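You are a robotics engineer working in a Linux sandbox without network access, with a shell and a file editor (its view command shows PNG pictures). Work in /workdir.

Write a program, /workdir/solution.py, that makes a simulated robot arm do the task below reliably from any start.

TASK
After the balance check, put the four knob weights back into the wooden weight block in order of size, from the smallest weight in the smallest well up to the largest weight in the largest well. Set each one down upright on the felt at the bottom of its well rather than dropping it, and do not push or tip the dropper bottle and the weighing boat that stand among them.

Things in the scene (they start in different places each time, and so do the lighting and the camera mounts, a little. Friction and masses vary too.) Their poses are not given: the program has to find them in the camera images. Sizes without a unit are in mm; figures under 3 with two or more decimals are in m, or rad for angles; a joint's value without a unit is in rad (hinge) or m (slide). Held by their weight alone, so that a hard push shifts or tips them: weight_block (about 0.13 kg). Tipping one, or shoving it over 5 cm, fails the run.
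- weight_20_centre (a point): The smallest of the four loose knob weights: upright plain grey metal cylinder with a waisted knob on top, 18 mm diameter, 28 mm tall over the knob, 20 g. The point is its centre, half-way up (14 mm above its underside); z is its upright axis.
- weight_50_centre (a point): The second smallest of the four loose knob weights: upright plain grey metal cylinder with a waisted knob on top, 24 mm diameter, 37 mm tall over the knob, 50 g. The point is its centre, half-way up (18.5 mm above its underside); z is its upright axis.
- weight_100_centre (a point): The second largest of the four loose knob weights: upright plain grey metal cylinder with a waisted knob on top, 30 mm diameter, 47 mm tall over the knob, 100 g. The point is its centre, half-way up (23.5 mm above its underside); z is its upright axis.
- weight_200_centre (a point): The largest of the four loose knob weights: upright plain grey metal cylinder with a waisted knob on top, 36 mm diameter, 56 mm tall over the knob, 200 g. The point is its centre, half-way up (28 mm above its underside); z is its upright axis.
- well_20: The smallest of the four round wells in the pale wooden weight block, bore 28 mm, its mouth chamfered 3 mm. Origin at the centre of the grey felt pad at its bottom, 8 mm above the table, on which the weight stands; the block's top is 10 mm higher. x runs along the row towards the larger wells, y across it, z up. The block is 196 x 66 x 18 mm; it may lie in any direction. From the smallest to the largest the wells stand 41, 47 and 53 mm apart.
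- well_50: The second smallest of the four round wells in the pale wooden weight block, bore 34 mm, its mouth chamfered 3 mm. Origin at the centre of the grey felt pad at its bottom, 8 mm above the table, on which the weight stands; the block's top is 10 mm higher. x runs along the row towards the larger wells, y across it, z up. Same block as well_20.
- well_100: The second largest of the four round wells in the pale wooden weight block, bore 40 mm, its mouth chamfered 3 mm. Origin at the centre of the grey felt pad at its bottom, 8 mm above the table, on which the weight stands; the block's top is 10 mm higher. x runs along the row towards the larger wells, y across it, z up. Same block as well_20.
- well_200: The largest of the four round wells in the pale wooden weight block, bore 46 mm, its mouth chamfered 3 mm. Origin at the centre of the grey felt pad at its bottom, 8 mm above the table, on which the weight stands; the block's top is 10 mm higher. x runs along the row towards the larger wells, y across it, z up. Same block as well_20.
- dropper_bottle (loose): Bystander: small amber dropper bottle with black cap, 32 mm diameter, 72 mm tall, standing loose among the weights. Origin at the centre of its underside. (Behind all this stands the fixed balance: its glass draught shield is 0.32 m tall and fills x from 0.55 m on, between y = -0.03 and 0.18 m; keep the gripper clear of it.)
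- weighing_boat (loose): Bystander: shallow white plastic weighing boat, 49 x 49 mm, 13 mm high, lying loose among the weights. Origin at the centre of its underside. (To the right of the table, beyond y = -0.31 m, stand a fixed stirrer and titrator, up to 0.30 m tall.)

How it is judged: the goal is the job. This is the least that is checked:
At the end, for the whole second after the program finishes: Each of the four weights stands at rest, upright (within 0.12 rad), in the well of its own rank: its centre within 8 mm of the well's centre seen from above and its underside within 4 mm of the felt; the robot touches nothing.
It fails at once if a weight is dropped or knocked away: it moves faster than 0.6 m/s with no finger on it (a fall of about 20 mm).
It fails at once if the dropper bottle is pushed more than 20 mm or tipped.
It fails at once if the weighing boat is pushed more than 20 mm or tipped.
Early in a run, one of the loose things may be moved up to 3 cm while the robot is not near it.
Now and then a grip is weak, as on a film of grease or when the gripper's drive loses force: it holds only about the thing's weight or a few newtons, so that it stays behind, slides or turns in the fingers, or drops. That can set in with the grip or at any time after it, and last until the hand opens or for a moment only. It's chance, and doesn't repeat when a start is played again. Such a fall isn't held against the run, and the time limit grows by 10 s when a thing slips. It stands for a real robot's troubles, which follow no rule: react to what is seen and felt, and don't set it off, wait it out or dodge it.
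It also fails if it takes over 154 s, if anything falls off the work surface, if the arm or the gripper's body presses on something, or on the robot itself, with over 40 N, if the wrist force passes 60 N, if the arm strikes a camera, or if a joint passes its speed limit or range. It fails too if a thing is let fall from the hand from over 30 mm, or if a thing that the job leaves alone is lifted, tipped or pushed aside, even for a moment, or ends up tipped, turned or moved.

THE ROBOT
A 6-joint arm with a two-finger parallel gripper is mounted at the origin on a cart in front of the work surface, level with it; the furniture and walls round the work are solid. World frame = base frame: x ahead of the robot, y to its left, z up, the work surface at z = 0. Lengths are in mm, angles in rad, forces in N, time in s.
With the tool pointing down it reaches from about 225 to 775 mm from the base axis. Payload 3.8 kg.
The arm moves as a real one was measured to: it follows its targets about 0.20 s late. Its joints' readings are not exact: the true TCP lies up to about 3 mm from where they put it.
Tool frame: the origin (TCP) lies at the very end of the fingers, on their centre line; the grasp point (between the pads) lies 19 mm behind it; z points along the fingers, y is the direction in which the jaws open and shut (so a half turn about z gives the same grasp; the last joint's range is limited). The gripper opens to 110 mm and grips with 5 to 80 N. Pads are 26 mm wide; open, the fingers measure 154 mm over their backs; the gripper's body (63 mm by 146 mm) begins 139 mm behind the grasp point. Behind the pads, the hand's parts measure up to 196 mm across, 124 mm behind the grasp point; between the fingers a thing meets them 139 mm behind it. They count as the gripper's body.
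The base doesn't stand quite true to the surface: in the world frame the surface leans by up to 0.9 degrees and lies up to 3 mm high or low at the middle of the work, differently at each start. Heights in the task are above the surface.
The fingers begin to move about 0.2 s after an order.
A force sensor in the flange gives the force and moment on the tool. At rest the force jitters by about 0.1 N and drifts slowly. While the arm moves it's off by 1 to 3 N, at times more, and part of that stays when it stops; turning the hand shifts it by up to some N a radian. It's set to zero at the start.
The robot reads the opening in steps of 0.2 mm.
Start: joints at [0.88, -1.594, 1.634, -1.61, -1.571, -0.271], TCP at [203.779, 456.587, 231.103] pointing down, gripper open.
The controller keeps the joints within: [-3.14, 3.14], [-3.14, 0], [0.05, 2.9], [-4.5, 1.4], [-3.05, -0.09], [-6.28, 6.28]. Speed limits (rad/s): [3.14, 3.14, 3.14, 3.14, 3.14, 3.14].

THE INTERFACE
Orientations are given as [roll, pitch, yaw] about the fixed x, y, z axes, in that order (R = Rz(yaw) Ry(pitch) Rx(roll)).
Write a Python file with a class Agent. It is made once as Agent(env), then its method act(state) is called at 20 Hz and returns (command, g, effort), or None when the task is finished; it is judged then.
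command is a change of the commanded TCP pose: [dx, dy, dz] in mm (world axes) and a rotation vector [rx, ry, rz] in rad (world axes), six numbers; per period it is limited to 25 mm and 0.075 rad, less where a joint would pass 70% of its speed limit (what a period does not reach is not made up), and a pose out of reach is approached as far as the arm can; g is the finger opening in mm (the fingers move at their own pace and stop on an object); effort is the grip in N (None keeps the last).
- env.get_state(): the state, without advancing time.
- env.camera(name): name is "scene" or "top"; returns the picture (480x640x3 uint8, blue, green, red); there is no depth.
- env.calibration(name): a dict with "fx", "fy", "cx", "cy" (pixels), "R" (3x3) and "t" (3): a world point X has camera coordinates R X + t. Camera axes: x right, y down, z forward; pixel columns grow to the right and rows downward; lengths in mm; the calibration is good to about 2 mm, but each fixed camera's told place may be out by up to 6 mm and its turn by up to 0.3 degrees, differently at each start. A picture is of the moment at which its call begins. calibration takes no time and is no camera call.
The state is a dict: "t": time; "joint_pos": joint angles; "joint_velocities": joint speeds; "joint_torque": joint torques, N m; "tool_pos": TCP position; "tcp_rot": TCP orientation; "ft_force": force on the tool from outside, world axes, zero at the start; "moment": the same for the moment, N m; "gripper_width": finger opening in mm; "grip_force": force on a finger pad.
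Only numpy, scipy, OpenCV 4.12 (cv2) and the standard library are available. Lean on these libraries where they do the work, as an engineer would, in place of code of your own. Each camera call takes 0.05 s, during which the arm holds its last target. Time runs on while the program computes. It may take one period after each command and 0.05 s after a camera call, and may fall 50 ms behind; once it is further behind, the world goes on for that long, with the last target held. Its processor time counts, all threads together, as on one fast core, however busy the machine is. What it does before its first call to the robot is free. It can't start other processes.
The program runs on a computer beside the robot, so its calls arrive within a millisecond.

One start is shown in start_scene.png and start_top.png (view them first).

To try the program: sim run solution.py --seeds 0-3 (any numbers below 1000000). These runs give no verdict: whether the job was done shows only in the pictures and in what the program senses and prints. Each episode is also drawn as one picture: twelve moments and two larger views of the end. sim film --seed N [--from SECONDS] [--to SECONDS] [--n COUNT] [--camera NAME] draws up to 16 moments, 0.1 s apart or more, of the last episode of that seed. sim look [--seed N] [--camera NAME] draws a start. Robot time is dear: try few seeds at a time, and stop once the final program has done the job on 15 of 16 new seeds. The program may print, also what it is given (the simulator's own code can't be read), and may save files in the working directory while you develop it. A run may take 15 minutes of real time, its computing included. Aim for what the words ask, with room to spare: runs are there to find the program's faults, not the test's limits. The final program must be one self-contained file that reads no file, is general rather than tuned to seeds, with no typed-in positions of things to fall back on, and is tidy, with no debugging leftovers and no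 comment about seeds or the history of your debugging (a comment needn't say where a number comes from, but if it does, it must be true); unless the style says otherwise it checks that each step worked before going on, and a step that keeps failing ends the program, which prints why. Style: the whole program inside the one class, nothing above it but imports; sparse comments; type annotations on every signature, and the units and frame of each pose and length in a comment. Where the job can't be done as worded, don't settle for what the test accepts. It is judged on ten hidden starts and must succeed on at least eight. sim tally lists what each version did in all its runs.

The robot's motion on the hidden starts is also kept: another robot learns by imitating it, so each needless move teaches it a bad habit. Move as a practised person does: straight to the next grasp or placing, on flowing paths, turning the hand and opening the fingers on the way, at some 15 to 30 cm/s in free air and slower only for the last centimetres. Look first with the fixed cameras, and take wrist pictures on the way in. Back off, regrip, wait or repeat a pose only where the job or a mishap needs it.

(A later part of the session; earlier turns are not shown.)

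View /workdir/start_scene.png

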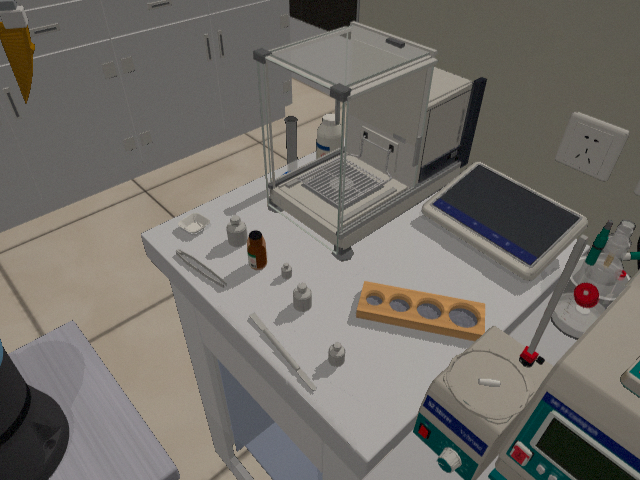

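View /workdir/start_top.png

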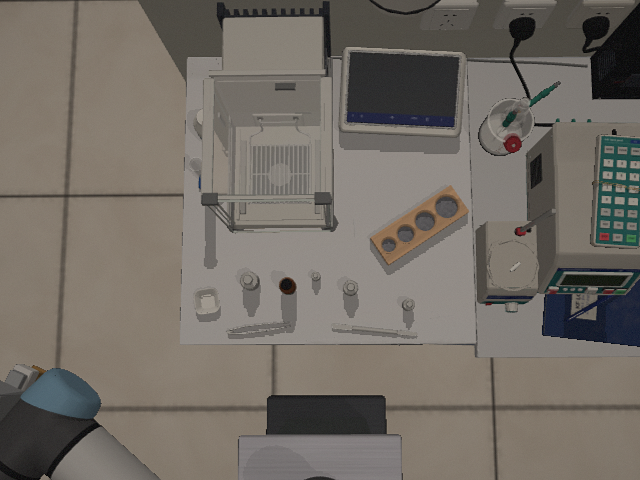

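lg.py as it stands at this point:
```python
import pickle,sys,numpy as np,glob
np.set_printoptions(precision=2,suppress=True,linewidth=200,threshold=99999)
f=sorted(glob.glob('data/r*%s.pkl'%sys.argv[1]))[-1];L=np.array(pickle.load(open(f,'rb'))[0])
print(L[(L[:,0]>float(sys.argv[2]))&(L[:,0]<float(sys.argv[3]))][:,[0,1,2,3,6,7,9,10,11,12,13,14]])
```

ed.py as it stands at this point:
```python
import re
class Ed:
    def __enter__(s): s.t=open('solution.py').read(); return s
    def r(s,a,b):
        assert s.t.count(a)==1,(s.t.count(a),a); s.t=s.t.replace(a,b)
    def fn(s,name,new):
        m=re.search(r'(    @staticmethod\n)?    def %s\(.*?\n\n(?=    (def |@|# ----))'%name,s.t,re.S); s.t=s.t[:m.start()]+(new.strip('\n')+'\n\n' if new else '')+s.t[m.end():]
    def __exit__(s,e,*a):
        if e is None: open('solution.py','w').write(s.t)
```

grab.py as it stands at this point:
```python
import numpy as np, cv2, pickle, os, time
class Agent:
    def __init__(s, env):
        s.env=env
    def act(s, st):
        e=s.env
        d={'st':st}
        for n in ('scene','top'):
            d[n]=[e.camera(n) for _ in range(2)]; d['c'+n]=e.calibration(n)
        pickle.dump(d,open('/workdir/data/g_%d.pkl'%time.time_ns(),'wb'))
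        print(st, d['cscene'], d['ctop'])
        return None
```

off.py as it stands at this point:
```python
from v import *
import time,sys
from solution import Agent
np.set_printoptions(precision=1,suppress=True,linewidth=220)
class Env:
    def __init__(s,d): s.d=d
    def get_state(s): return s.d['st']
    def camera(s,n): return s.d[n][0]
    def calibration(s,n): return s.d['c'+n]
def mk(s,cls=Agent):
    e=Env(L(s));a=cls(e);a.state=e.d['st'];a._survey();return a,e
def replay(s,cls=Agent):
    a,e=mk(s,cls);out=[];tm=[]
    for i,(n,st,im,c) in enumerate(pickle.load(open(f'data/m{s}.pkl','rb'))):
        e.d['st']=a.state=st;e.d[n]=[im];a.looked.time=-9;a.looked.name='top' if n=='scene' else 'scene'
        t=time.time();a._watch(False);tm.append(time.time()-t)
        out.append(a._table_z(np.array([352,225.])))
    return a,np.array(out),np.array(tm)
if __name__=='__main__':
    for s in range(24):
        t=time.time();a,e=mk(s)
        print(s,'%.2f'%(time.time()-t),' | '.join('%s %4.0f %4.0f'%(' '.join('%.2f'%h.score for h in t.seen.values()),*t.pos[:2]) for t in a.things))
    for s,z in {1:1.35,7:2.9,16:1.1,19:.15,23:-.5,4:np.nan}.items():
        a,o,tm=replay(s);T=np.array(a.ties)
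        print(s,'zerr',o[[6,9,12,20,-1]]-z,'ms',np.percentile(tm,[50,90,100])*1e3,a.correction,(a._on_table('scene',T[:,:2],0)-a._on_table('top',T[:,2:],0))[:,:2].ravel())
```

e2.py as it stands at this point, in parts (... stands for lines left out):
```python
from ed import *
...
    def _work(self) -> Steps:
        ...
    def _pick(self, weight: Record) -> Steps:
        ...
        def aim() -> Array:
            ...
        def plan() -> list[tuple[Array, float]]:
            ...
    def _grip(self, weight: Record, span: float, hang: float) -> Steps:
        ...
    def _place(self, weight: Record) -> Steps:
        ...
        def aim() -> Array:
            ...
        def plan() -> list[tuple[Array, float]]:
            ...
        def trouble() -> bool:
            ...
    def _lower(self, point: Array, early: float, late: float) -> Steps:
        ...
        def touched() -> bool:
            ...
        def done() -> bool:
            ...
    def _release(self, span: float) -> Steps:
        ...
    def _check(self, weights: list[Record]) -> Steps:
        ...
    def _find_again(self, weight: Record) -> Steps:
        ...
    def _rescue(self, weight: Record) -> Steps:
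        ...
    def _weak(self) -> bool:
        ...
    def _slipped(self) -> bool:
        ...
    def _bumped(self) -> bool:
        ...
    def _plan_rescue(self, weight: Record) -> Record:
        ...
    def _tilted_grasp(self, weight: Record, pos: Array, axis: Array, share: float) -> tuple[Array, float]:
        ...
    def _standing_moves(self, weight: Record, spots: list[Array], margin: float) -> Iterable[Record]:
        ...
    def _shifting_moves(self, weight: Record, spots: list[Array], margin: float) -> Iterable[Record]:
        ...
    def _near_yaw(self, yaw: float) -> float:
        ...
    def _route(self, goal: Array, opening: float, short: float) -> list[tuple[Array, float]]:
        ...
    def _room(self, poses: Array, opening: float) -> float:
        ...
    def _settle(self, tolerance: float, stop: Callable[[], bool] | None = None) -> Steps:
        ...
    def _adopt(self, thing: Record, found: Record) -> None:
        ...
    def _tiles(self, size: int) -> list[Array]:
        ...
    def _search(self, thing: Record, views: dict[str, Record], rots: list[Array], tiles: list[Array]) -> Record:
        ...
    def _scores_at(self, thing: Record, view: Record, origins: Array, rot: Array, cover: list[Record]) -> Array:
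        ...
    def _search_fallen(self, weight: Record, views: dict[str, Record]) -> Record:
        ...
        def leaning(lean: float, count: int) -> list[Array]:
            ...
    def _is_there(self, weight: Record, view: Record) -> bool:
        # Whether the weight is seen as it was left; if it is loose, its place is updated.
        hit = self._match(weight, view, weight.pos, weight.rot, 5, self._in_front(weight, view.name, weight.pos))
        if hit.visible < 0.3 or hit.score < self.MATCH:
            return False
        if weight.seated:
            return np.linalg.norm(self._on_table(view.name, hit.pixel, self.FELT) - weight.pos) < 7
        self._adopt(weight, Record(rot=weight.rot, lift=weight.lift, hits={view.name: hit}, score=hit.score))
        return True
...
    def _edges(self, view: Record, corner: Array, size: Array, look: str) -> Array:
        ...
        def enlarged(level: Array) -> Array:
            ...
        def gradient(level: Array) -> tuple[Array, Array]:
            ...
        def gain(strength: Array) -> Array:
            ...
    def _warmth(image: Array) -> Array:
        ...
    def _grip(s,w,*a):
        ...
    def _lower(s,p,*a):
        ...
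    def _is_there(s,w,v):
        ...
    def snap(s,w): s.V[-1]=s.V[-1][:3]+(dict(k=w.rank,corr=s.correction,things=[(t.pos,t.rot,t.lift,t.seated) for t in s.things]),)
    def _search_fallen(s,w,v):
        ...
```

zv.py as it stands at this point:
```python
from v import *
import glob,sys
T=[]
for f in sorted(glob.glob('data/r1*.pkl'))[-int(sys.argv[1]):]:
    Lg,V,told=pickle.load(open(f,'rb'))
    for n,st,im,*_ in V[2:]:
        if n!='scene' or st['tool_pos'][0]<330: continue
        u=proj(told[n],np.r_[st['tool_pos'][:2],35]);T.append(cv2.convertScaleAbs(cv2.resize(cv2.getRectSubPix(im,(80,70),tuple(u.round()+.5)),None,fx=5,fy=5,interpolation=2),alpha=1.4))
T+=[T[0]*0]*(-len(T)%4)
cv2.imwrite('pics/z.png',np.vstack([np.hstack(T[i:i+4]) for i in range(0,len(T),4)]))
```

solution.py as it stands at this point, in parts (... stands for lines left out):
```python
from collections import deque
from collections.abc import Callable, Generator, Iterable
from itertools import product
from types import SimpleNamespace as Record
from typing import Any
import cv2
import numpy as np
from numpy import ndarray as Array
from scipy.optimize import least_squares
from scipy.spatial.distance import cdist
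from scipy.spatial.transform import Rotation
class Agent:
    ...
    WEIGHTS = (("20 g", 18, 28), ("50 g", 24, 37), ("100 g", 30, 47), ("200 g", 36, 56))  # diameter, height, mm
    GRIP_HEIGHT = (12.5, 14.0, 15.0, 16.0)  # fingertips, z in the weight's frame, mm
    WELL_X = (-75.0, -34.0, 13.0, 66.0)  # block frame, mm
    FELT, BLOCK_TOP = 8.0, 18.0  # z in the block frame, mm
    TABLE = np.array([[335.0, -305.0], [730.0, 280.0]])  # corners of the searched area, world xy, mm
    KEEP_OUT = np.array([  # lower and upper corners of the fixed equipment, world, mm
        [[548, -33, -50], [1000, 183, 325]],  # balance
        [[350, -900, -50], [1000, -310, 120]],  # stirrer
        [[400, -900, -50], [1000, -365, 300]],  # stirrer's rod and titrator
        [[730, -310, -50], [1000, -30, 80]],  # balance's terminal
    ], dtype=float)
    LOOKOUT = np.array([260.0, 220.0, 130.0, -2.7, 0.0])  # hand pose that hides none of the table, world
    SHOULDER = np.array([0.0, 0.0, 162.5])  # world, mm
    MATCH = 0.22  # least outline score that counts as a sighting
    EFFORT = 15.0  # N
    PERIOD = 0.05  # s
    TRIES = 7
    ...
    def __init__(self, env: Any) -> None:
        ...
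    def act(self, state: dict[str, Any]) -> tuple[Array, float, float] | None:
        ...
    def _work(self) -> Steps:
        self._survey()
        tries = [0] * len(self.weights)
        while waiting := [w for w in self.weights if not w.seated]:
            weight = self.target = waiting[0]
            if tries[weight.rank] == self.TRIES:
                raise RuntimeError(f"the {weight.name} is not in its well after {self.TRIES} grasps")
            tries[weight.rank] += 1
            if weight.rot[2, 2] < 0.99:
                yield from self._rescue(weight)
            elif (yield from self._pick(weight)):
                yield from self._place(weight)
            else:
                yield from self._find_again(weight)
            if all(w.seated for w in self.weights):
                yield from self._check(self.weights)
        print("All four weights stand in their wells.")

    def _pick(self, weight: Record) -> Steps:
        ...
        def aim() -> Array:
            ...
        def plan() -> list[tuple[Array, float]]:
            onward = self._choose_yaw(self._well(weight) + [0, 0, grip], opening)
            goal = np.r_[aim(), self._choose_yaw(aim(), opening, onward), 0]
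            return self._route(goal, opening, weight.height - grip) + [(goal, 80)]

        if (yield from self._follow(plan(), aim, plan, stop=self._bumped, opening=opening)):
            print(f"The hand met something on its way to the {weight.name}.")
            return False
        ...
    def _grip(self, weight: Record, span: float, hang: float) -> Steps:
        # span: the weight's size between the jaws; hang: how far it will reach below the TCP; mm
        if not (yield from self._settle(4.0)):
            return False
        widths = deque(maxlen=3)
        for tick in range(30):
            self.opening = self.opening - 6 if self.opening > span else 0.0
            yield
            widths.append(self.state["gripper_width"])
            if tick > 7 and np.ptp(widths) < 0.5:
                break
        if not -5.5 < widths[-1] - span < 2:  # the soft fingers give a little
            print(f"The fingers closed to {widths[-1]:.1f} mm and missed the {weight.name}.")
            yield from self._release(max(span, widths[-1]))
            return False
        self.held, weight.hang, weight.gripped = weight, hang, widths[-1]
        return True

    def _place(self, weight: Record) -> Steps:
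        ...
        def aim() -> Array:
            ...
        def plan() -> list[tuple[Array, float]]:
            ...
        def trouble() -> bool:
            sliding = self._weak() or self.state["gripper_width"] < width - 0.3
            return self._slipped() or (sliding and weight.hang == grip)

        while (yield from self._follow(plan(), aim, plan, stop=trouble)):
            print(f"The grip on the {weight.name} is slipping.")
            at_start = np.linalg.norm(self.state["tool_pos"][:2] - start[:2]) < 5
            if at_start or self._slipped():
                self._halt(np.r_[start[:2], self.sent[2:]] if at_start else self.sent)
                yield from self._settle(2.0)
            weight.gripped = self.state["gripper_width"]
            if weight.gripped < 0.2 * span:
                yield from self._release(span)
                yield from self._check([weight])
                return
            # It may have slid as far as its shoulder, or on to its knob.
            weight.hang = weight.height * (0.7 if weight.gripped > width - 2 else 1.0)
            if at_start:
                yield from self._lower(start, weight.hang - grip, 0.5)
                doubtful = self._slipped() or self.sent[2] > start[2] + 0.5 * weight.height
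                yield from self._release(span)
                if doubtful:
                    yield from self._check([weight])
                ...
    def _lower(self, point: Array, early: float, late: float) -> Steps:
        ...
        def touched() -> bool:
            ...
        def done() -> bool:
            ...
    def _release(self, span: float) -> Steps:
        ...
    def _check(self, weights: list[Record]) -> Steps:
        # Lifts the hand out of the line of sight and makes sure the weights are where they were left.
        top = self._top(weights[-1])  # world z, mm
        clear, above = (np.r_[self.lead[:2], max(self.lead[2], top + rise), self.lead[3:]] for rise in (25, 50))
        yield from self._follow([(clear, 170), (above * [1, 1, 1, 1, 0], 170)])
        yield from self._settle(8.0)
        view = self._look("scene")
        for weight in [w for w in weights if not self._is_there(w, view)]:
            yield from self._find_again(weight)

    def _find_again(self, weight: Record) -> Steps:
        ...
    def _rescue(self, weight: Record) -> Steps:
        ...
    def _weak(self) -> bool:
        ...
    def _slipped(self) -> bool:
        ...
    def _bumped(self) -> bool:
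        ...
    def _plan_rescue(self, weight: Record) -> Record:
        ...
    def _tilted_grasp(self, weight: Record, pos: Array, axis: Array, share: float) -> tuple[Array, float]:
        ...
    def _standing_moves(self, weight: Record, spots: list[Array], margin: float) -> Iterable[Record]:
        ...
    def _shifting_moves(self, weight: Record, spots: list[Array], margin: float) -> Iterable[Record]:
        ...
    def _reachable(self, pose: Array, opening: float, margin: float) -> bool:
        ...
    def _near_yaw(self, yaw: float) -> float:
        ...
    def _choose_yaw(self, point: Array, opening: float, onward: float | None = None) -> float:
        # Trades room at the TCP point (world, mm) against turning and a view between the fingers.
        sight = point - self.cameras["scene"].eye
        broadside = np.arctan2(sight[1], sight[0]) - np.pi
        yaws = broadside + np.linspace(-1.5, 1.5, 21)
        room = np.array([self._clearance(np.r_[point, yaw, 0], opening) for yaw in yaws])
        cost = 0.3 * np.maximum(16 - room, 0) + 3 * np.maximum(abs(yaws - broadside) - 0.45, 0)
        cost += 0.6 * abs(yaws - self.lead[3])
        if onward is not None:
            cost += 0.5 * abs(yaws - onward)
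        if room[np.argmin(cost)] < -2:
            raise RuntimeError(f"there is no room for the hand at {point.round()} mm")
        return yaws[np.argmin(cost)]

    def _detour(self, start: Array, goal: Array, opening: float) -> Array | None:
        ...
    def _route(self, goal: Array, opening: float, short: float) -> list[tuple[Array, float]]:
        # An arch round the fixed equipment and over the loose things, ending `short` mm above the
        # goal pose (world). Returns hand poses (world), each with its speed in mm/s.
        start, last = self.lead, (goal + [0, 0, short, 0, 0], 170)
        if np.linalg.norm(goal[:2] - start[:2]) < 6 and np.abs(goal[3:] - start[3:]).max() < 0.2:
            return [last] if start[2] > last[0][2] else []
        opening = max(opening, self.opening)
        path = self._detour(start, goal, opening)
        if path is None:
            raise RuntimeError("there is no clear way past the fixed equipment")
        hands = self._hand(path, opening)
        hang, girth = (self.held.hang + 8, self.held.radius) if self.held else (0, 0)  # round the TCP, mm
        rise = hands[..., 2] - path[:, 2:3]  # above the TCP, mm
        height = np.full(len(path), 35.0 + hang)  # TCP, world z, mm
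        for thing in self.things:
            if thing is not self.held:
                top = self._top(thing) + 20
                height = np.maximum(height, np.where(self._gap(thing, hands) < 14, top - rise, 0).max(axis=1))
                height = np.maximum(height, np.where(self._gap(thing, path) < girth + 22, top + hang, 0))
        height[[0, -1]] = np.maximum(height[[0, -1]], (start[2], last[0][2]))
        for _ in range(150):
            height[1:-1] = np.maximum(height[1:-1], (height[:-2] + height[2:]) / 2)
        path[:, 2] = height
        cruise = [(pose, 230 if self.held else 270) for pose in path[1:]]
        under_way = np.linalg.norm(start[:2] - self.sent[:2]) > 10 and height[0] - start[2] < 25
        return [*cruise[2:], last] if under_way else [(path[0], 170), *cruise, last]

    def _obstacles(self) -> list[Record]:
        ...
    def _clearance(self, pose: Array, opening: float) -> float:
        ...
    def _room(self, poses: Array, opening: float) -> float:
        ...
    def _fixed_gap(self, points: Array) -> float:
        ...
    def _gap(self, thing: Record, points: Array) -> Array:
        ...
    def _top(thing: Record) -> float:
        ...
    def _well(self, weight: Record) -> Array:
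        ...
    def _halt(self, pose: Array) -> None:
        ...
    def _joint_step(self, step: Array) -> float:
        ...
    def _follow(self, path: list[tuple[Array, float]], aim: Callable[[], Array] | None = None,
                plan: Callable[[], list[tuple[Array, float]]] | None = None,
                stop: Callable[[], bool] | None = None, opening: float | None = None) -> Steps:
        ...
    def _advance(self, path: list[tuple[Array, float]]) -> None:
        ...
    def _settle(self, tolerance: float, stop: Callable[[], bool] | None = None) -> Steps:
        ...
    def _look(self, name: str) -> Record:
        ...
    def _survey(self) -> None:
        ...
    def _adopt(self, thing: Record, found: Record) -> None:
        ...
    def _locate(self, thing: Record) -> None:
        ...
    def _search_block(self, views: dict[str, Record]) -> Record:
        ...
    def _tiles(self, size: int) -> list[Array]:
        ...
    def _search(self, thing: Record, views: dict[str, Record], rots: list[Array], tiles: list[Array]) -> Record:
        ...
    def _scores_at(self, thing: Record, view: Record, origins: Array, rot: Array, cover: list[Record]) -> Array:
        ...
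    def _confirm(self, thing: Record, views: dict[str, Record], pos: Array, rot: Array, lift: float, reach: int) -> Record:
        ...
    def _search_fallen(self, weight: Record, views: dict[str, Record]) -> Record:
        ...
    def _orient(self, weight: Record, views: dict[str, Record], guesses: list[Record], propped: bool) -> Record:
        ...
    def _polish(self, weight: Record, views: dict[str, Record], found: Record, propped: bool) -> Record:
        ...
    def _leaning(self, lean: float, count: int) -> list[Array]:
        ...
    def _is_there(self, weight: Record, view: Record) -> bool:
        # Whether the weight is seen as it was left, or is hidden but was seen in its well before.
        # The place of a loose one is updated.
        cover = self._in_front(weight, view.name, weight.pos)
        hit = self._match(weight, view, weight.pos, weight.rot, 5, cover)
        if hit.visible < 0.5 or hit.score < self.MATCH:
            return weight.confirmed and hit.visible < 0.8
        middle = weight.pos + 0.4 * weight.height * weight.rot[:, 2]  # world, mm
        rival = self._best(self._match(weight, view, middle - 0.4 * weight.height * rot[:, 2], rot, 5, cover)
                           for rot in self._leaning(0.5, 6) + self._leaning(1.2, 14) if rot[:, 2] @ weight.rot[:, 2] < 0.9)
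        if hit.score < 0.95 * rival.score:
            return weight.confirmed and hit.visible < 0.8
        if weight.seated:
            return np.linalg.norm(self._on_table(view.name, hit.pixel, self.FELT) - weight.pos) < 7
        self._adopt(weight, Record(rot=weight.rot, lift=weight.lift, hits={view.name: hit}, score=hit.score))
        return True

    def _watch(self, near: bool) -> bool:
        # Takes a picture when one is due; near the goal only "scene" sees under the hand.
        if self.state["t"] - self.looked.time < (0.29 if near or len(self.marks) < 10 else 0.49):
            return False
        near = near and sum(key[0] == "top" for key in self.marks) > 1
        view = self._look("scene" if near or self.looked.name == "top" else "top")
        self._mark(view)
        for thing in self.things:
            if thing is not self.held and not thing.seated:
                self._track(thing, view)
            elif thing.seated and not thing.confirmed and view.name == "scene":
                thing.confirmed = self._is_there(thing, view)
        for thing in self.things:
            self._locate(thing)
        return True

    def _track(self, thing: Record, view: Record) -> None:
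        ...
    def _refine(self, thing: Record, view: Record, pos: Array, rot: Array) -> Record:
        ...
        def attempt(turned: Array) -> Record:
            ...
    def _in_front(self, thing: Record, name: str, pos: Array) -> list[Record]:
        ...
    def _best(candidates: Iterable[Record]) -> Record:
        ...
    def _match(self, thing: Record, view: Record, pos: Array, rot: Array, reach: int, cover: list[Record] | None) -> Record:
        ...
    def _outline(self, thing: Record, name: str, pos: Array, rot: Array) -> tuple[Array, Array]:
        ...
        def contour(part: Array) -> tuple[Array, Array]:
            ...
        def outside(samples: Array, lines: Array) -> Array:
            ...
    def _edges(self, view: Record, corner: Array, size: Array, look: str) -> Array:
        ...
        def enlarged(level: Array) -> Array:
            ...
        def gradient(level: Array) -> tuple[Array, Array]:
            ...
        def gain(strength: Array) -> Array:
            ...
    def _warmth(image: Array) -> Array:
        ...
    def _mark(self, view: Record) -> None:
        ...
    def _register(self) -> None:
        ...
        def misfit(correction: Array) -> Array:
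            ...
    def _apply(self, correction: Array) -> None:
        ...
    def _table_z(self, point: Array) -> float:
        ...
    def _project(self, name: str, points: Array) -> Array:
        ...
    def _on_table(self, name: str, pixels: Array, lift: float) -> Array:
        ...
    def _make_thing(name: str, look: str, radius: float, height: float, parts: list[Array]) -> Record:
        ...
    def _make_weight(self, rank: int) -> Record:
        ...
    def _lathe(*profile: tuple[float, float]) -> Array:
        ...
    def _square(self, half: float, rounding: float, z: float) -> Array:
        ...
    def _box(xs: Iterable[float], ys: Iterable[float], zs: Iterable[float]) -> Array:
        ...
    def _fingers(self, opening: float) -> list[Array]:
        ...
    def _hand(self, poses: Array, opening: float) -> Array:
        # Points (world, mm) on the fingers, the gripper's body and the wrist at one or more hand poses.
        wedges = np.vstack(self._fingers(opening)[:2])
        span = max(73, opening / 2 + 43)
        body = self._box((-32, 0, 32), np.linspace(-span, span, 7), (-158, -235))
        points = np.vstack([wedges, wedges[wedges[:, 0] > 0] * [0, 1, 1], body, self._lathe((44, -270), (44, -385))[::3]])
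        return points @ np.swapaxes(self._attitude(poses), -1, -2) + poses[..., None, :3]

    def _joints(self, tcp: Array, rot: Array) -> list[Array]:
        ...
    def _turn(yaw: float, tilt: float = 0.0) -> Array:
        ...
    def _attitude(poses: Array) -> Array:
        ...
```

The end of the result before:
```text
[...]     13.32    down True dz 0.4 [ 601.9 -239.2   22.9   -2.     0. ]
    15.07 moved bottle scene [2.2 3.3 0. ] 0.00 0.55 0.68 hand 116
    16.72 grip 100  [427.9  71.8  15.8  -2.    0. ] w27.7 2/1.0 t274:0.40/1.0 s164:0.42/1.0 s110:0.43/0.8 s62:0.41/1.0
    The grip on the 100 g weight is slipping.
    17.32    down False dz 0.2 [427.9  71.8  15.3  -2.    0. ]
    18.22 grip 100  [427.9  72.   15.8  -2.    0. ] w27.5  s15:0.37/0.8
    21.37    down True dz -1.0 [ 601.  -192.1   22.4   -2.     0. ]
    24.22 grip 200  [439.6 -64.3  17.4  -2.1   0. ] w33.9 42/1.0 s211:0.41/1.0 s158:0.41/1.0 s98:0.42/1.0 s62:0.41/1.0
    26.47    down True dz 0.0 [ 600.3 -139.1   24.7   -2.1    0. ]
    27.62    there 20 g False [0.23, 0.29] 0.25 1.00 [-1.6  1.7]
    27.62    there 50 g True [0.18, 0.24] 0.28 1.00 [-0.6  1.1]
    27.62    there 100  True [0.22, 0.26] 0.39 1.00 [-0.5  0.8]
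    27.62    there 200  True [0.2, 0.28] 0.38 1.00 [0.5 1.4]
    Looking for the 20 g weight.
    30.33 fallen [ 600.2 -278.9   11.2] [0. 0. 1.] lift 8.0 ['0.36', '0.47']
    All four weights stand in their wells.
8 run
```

```bash
cd /workdir; python3 lg.py 613992 4.8 5.3 | cut -c60-; python3 lg.py 605460 22.7 23.0| cut -c60-;python3 lg.py 605460 24.2 24.5| cut -c60-; python3 lg.py 243242 14.6 14.9| cut -c60-; python3 lg.py 580044 16.6 16.9 | cut -c60-
python3 - <<'E'
from ed import *
with Ed() as e:
    assert e.t.count("return weight.confirmed and hit.visible < 0.8")==2
    e.t=e.t.replace("return weight.confirmed and hit.visible < 0.8","return False")
    e.r("# Whether the weight is seen as it was left, or is hidden but was seen in its well before.\n        # The place of a loose one is updated.","# Whether the weight is seen as it was left; if it is loose, its place is updated.")
    e.r("""            if all(w.seated for w in self.weights):
                yield from self._check(self.weights)
""","""            if all(w.seated for w in self.weights) and (unseen := [w for w in self.weights if not w.confirmed]):
                yield from self._check(unseen)
""")
    e.r("""        for weight in [w for w in weights if not self._is_there(w, view)]:
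            yield from self._find_again(weight)
""","""        for weight in [w for w in weights if not self._is_there(w, view)]:
            yield from self._find_again(weight)
""")
    e.r("""            return np.linalg.norm(self._on_table(view.name, hit.pixel, self.FELT) - weight.pos) < 7
""","""            weight.confirmed = np.linalg.norm(self._on_table(view.name, hit.pixel, self.FELT) - weight.pos) < 7
            return weight.confirmed
""")
    e.r("thing.confirmed = self._is_there(thing, view)","self._is_there(thing, view)")
    e.r("""                yield from self._release(span)
                yield from self._check([weight])
                return
""","""                for other in self.weights:
                    other.confirmed &= at_start
                yield from self._release(span)
                yield from self._check([weight]) if at_start else self._find_again(weight)
                return
""")
    e.r("""        if room[np.argmin(cost)] < -2:
            raise RuntimeError(f"there is no room for the hand at {point.round()} mm")
""","")
    e.r("""        start, last = self.lead, (goal""","""        if self._clearance(goal, opening) < -2:
            raise RuntimeError(f"there is no room for the hand at {goal[:3].round()} mm")
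        start, last = self.lead, (goal""")
    e.r("(44, -270), (44, -385)","(42, -270), (42, -385)")
E
rm -f data/g_*; sed -i '/print(st/d' grab.py; sim run grab.py --seeds 200-235 >/dev/null; i=24; for f in data/g_*; do mv $f data/s$i.pkl; i=$((i+1)); done
cat > mc.py <<'E'
from off import *
from multiprocessing import Pool
def one(s):
    a,e=mk(s);im=e.d['top'][0].copy();im=cv2.resize(im,None,fx=2,fy=2,interpolation=2)
    for t in a.things[1:]:
        u=(a._project('top',t.pos)*2).astype(int);cv2.circle(im,u,2,(0,0,255),-1);cv2.putText(im,t.name[:4],u+[-18,-24],0,.5,(0,255,255),1)
    for w in a.weights: cv2.circle(im,(a._project('top',a._well(w))*2).astype(int),int(w.radius),(0,0,255),1)
    rng=np.random.default_rng(s);R=[];bad=[];a.opening=50
    for t in a.things:
      for _ in range(2):
        p=t.pos.copy();an=rng.uniform(0,7);t.pos=p+[28*np.cos(an),28*np.sin(an),0]
        if t is a.block or min(a._gap(o,t.pos) for o in a.things if o is not t)>t.radius:
          P=[w.pos for w in a.weights];a.sent=np.array([204,457,231,-2,0.]);a._halt(a.sent);m=99
          try:
            for w in a.weights:
                a.target=w
                for pt,op in((w.pos,22),(a._well(w),14)):
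                    pt=pt+[0,0,a.GRIP_HEIGHT[w.rank]];op+=2*w.radius;g=np.r_[pt,a._choose_yaw(pt,op),0];m=min(m,a._clearance(g,op));a._route(g,op,16);a.sent=g;a._halt(g)
                w.pos=a._well(w)
          except RuntimeError as x: bad.append((t.name,str(x)))
          R.append(m)
          for w,q in zip(a.weights,P): w.pos=q
        t.pos=p
    u=(a._project('top',np.array([530,-20,0.]))*2)
    return cv2.getRectSubPix(im,(620,380),tuple(u)),min(t.first_score for t in a.things),R,bad
if __name__=='__main__':
    O=Pool(4).map(one,range(24,60))
    T=[cv2.resize(o[0],None,fx=.66,fy=.66,interpolation=3) for o in O]+[0]*4;T[36:]=[T[0]*0]*4
    cv2.imwrite('pics/z.png',np.vstack([np.hstack(T[i:i+5]) for i in range(0,40,5)]))
    print(sorted(round(float(o[1]),2) for o in O));R=np.concatenate([o[2] for o in O]);print(len(R),np.percentile(R,[0,1,3,10,50]));[print(b) for o in O for b in o[3]]
    a,_,_=replay(7);d=L(7);T=[]
    for z in(0,100):
        x,y=np.meshgrid(np.arange(800,350,-.5),np.arange(-250,-500,-.5),indexing='ij');uv=a._project('top',np.stack([x,y,x*0+z],-1)).astype('f4');im=cv2.remap(d['top'][0],uv[...,0],uv[...,1],2);im[::100]=255;im[:,::100]=255;T.append(im)
    cv2.imwrite('pics/z2.png',np.hstack(T))
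E
OPENBLAS_NUM_THREADS=1 python3 mc.py
```

View /workdir/pics/z.png

View /workdir/pics/z2.png

```text
 0.18  19.49   0.     0.  ]
 0.51  15.22  15.     0.  ]
 0.77  15.22  15.     0.  ]
 0.71  15.22  15.     0.  ]
-0.06  17.1    1.21   0.  ]
-0.24  17.1    1.13   0.  ]
-0.    17.1    1.1    0.  ]
 0.16  17.1    1.1    0.  ]]
 0.03  33.86  15.     0.  ]
 0.43  33.86  15.     0.  ]
 0.61  33.86  15.     0.  ]
-0.    34.88   4.94   0.  ]
-1.14  35.05   4.23   0.  ]]
-0.03  33.86  15.     0.  ]
 0.26  33.86  15.     0.  ]
-0.01  33.86  15.     0.  ]
-0.18  34.88   4.94   0.  ]
-1.18  35.05   4.23   0.  ]]
 -0.19    1.9    27.7    14.99    0.  ]
 -0.19    2.     27.7    14.99    0.  ]
 -0.56    1.1    28.39    6.74    0.  ]
 -0.49   -0.04   28.56    5.83    0.  ]]
 0.91  27.7   14.99   0.  ]
 1.51  27.7   14.99   0.  ]
 1.52  27.7   14.99   0.  ]
 0.84  28.73   4.37   0.  ]
-0.01  29.24   2.4    0.  ]]
[0.26, 0.27, 0.27, 0.28, 0.29, 0.3, 0.31, 0.31, 0.31, 0.31, 0.32, 0.32, 0.33, 0.33, 0.33, 0.33, 0.34, 0.35, 0.37, 0.37, 0.37, 0.37, 0.37, 0.37, 0.37, 0.37, 0.38, 0.38, 0.39, 0.39, 0.39, 0.4, 0.4, 0.4, 0.41, 0.43]
500 [-5.9  1.   3.9  7.4 15. ]
('block', 'there is no room for the hand at [ 578. -300.   22.] mm')
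('block', 'there is no room for the hand at [ 545. -302.   20.] mm')
```

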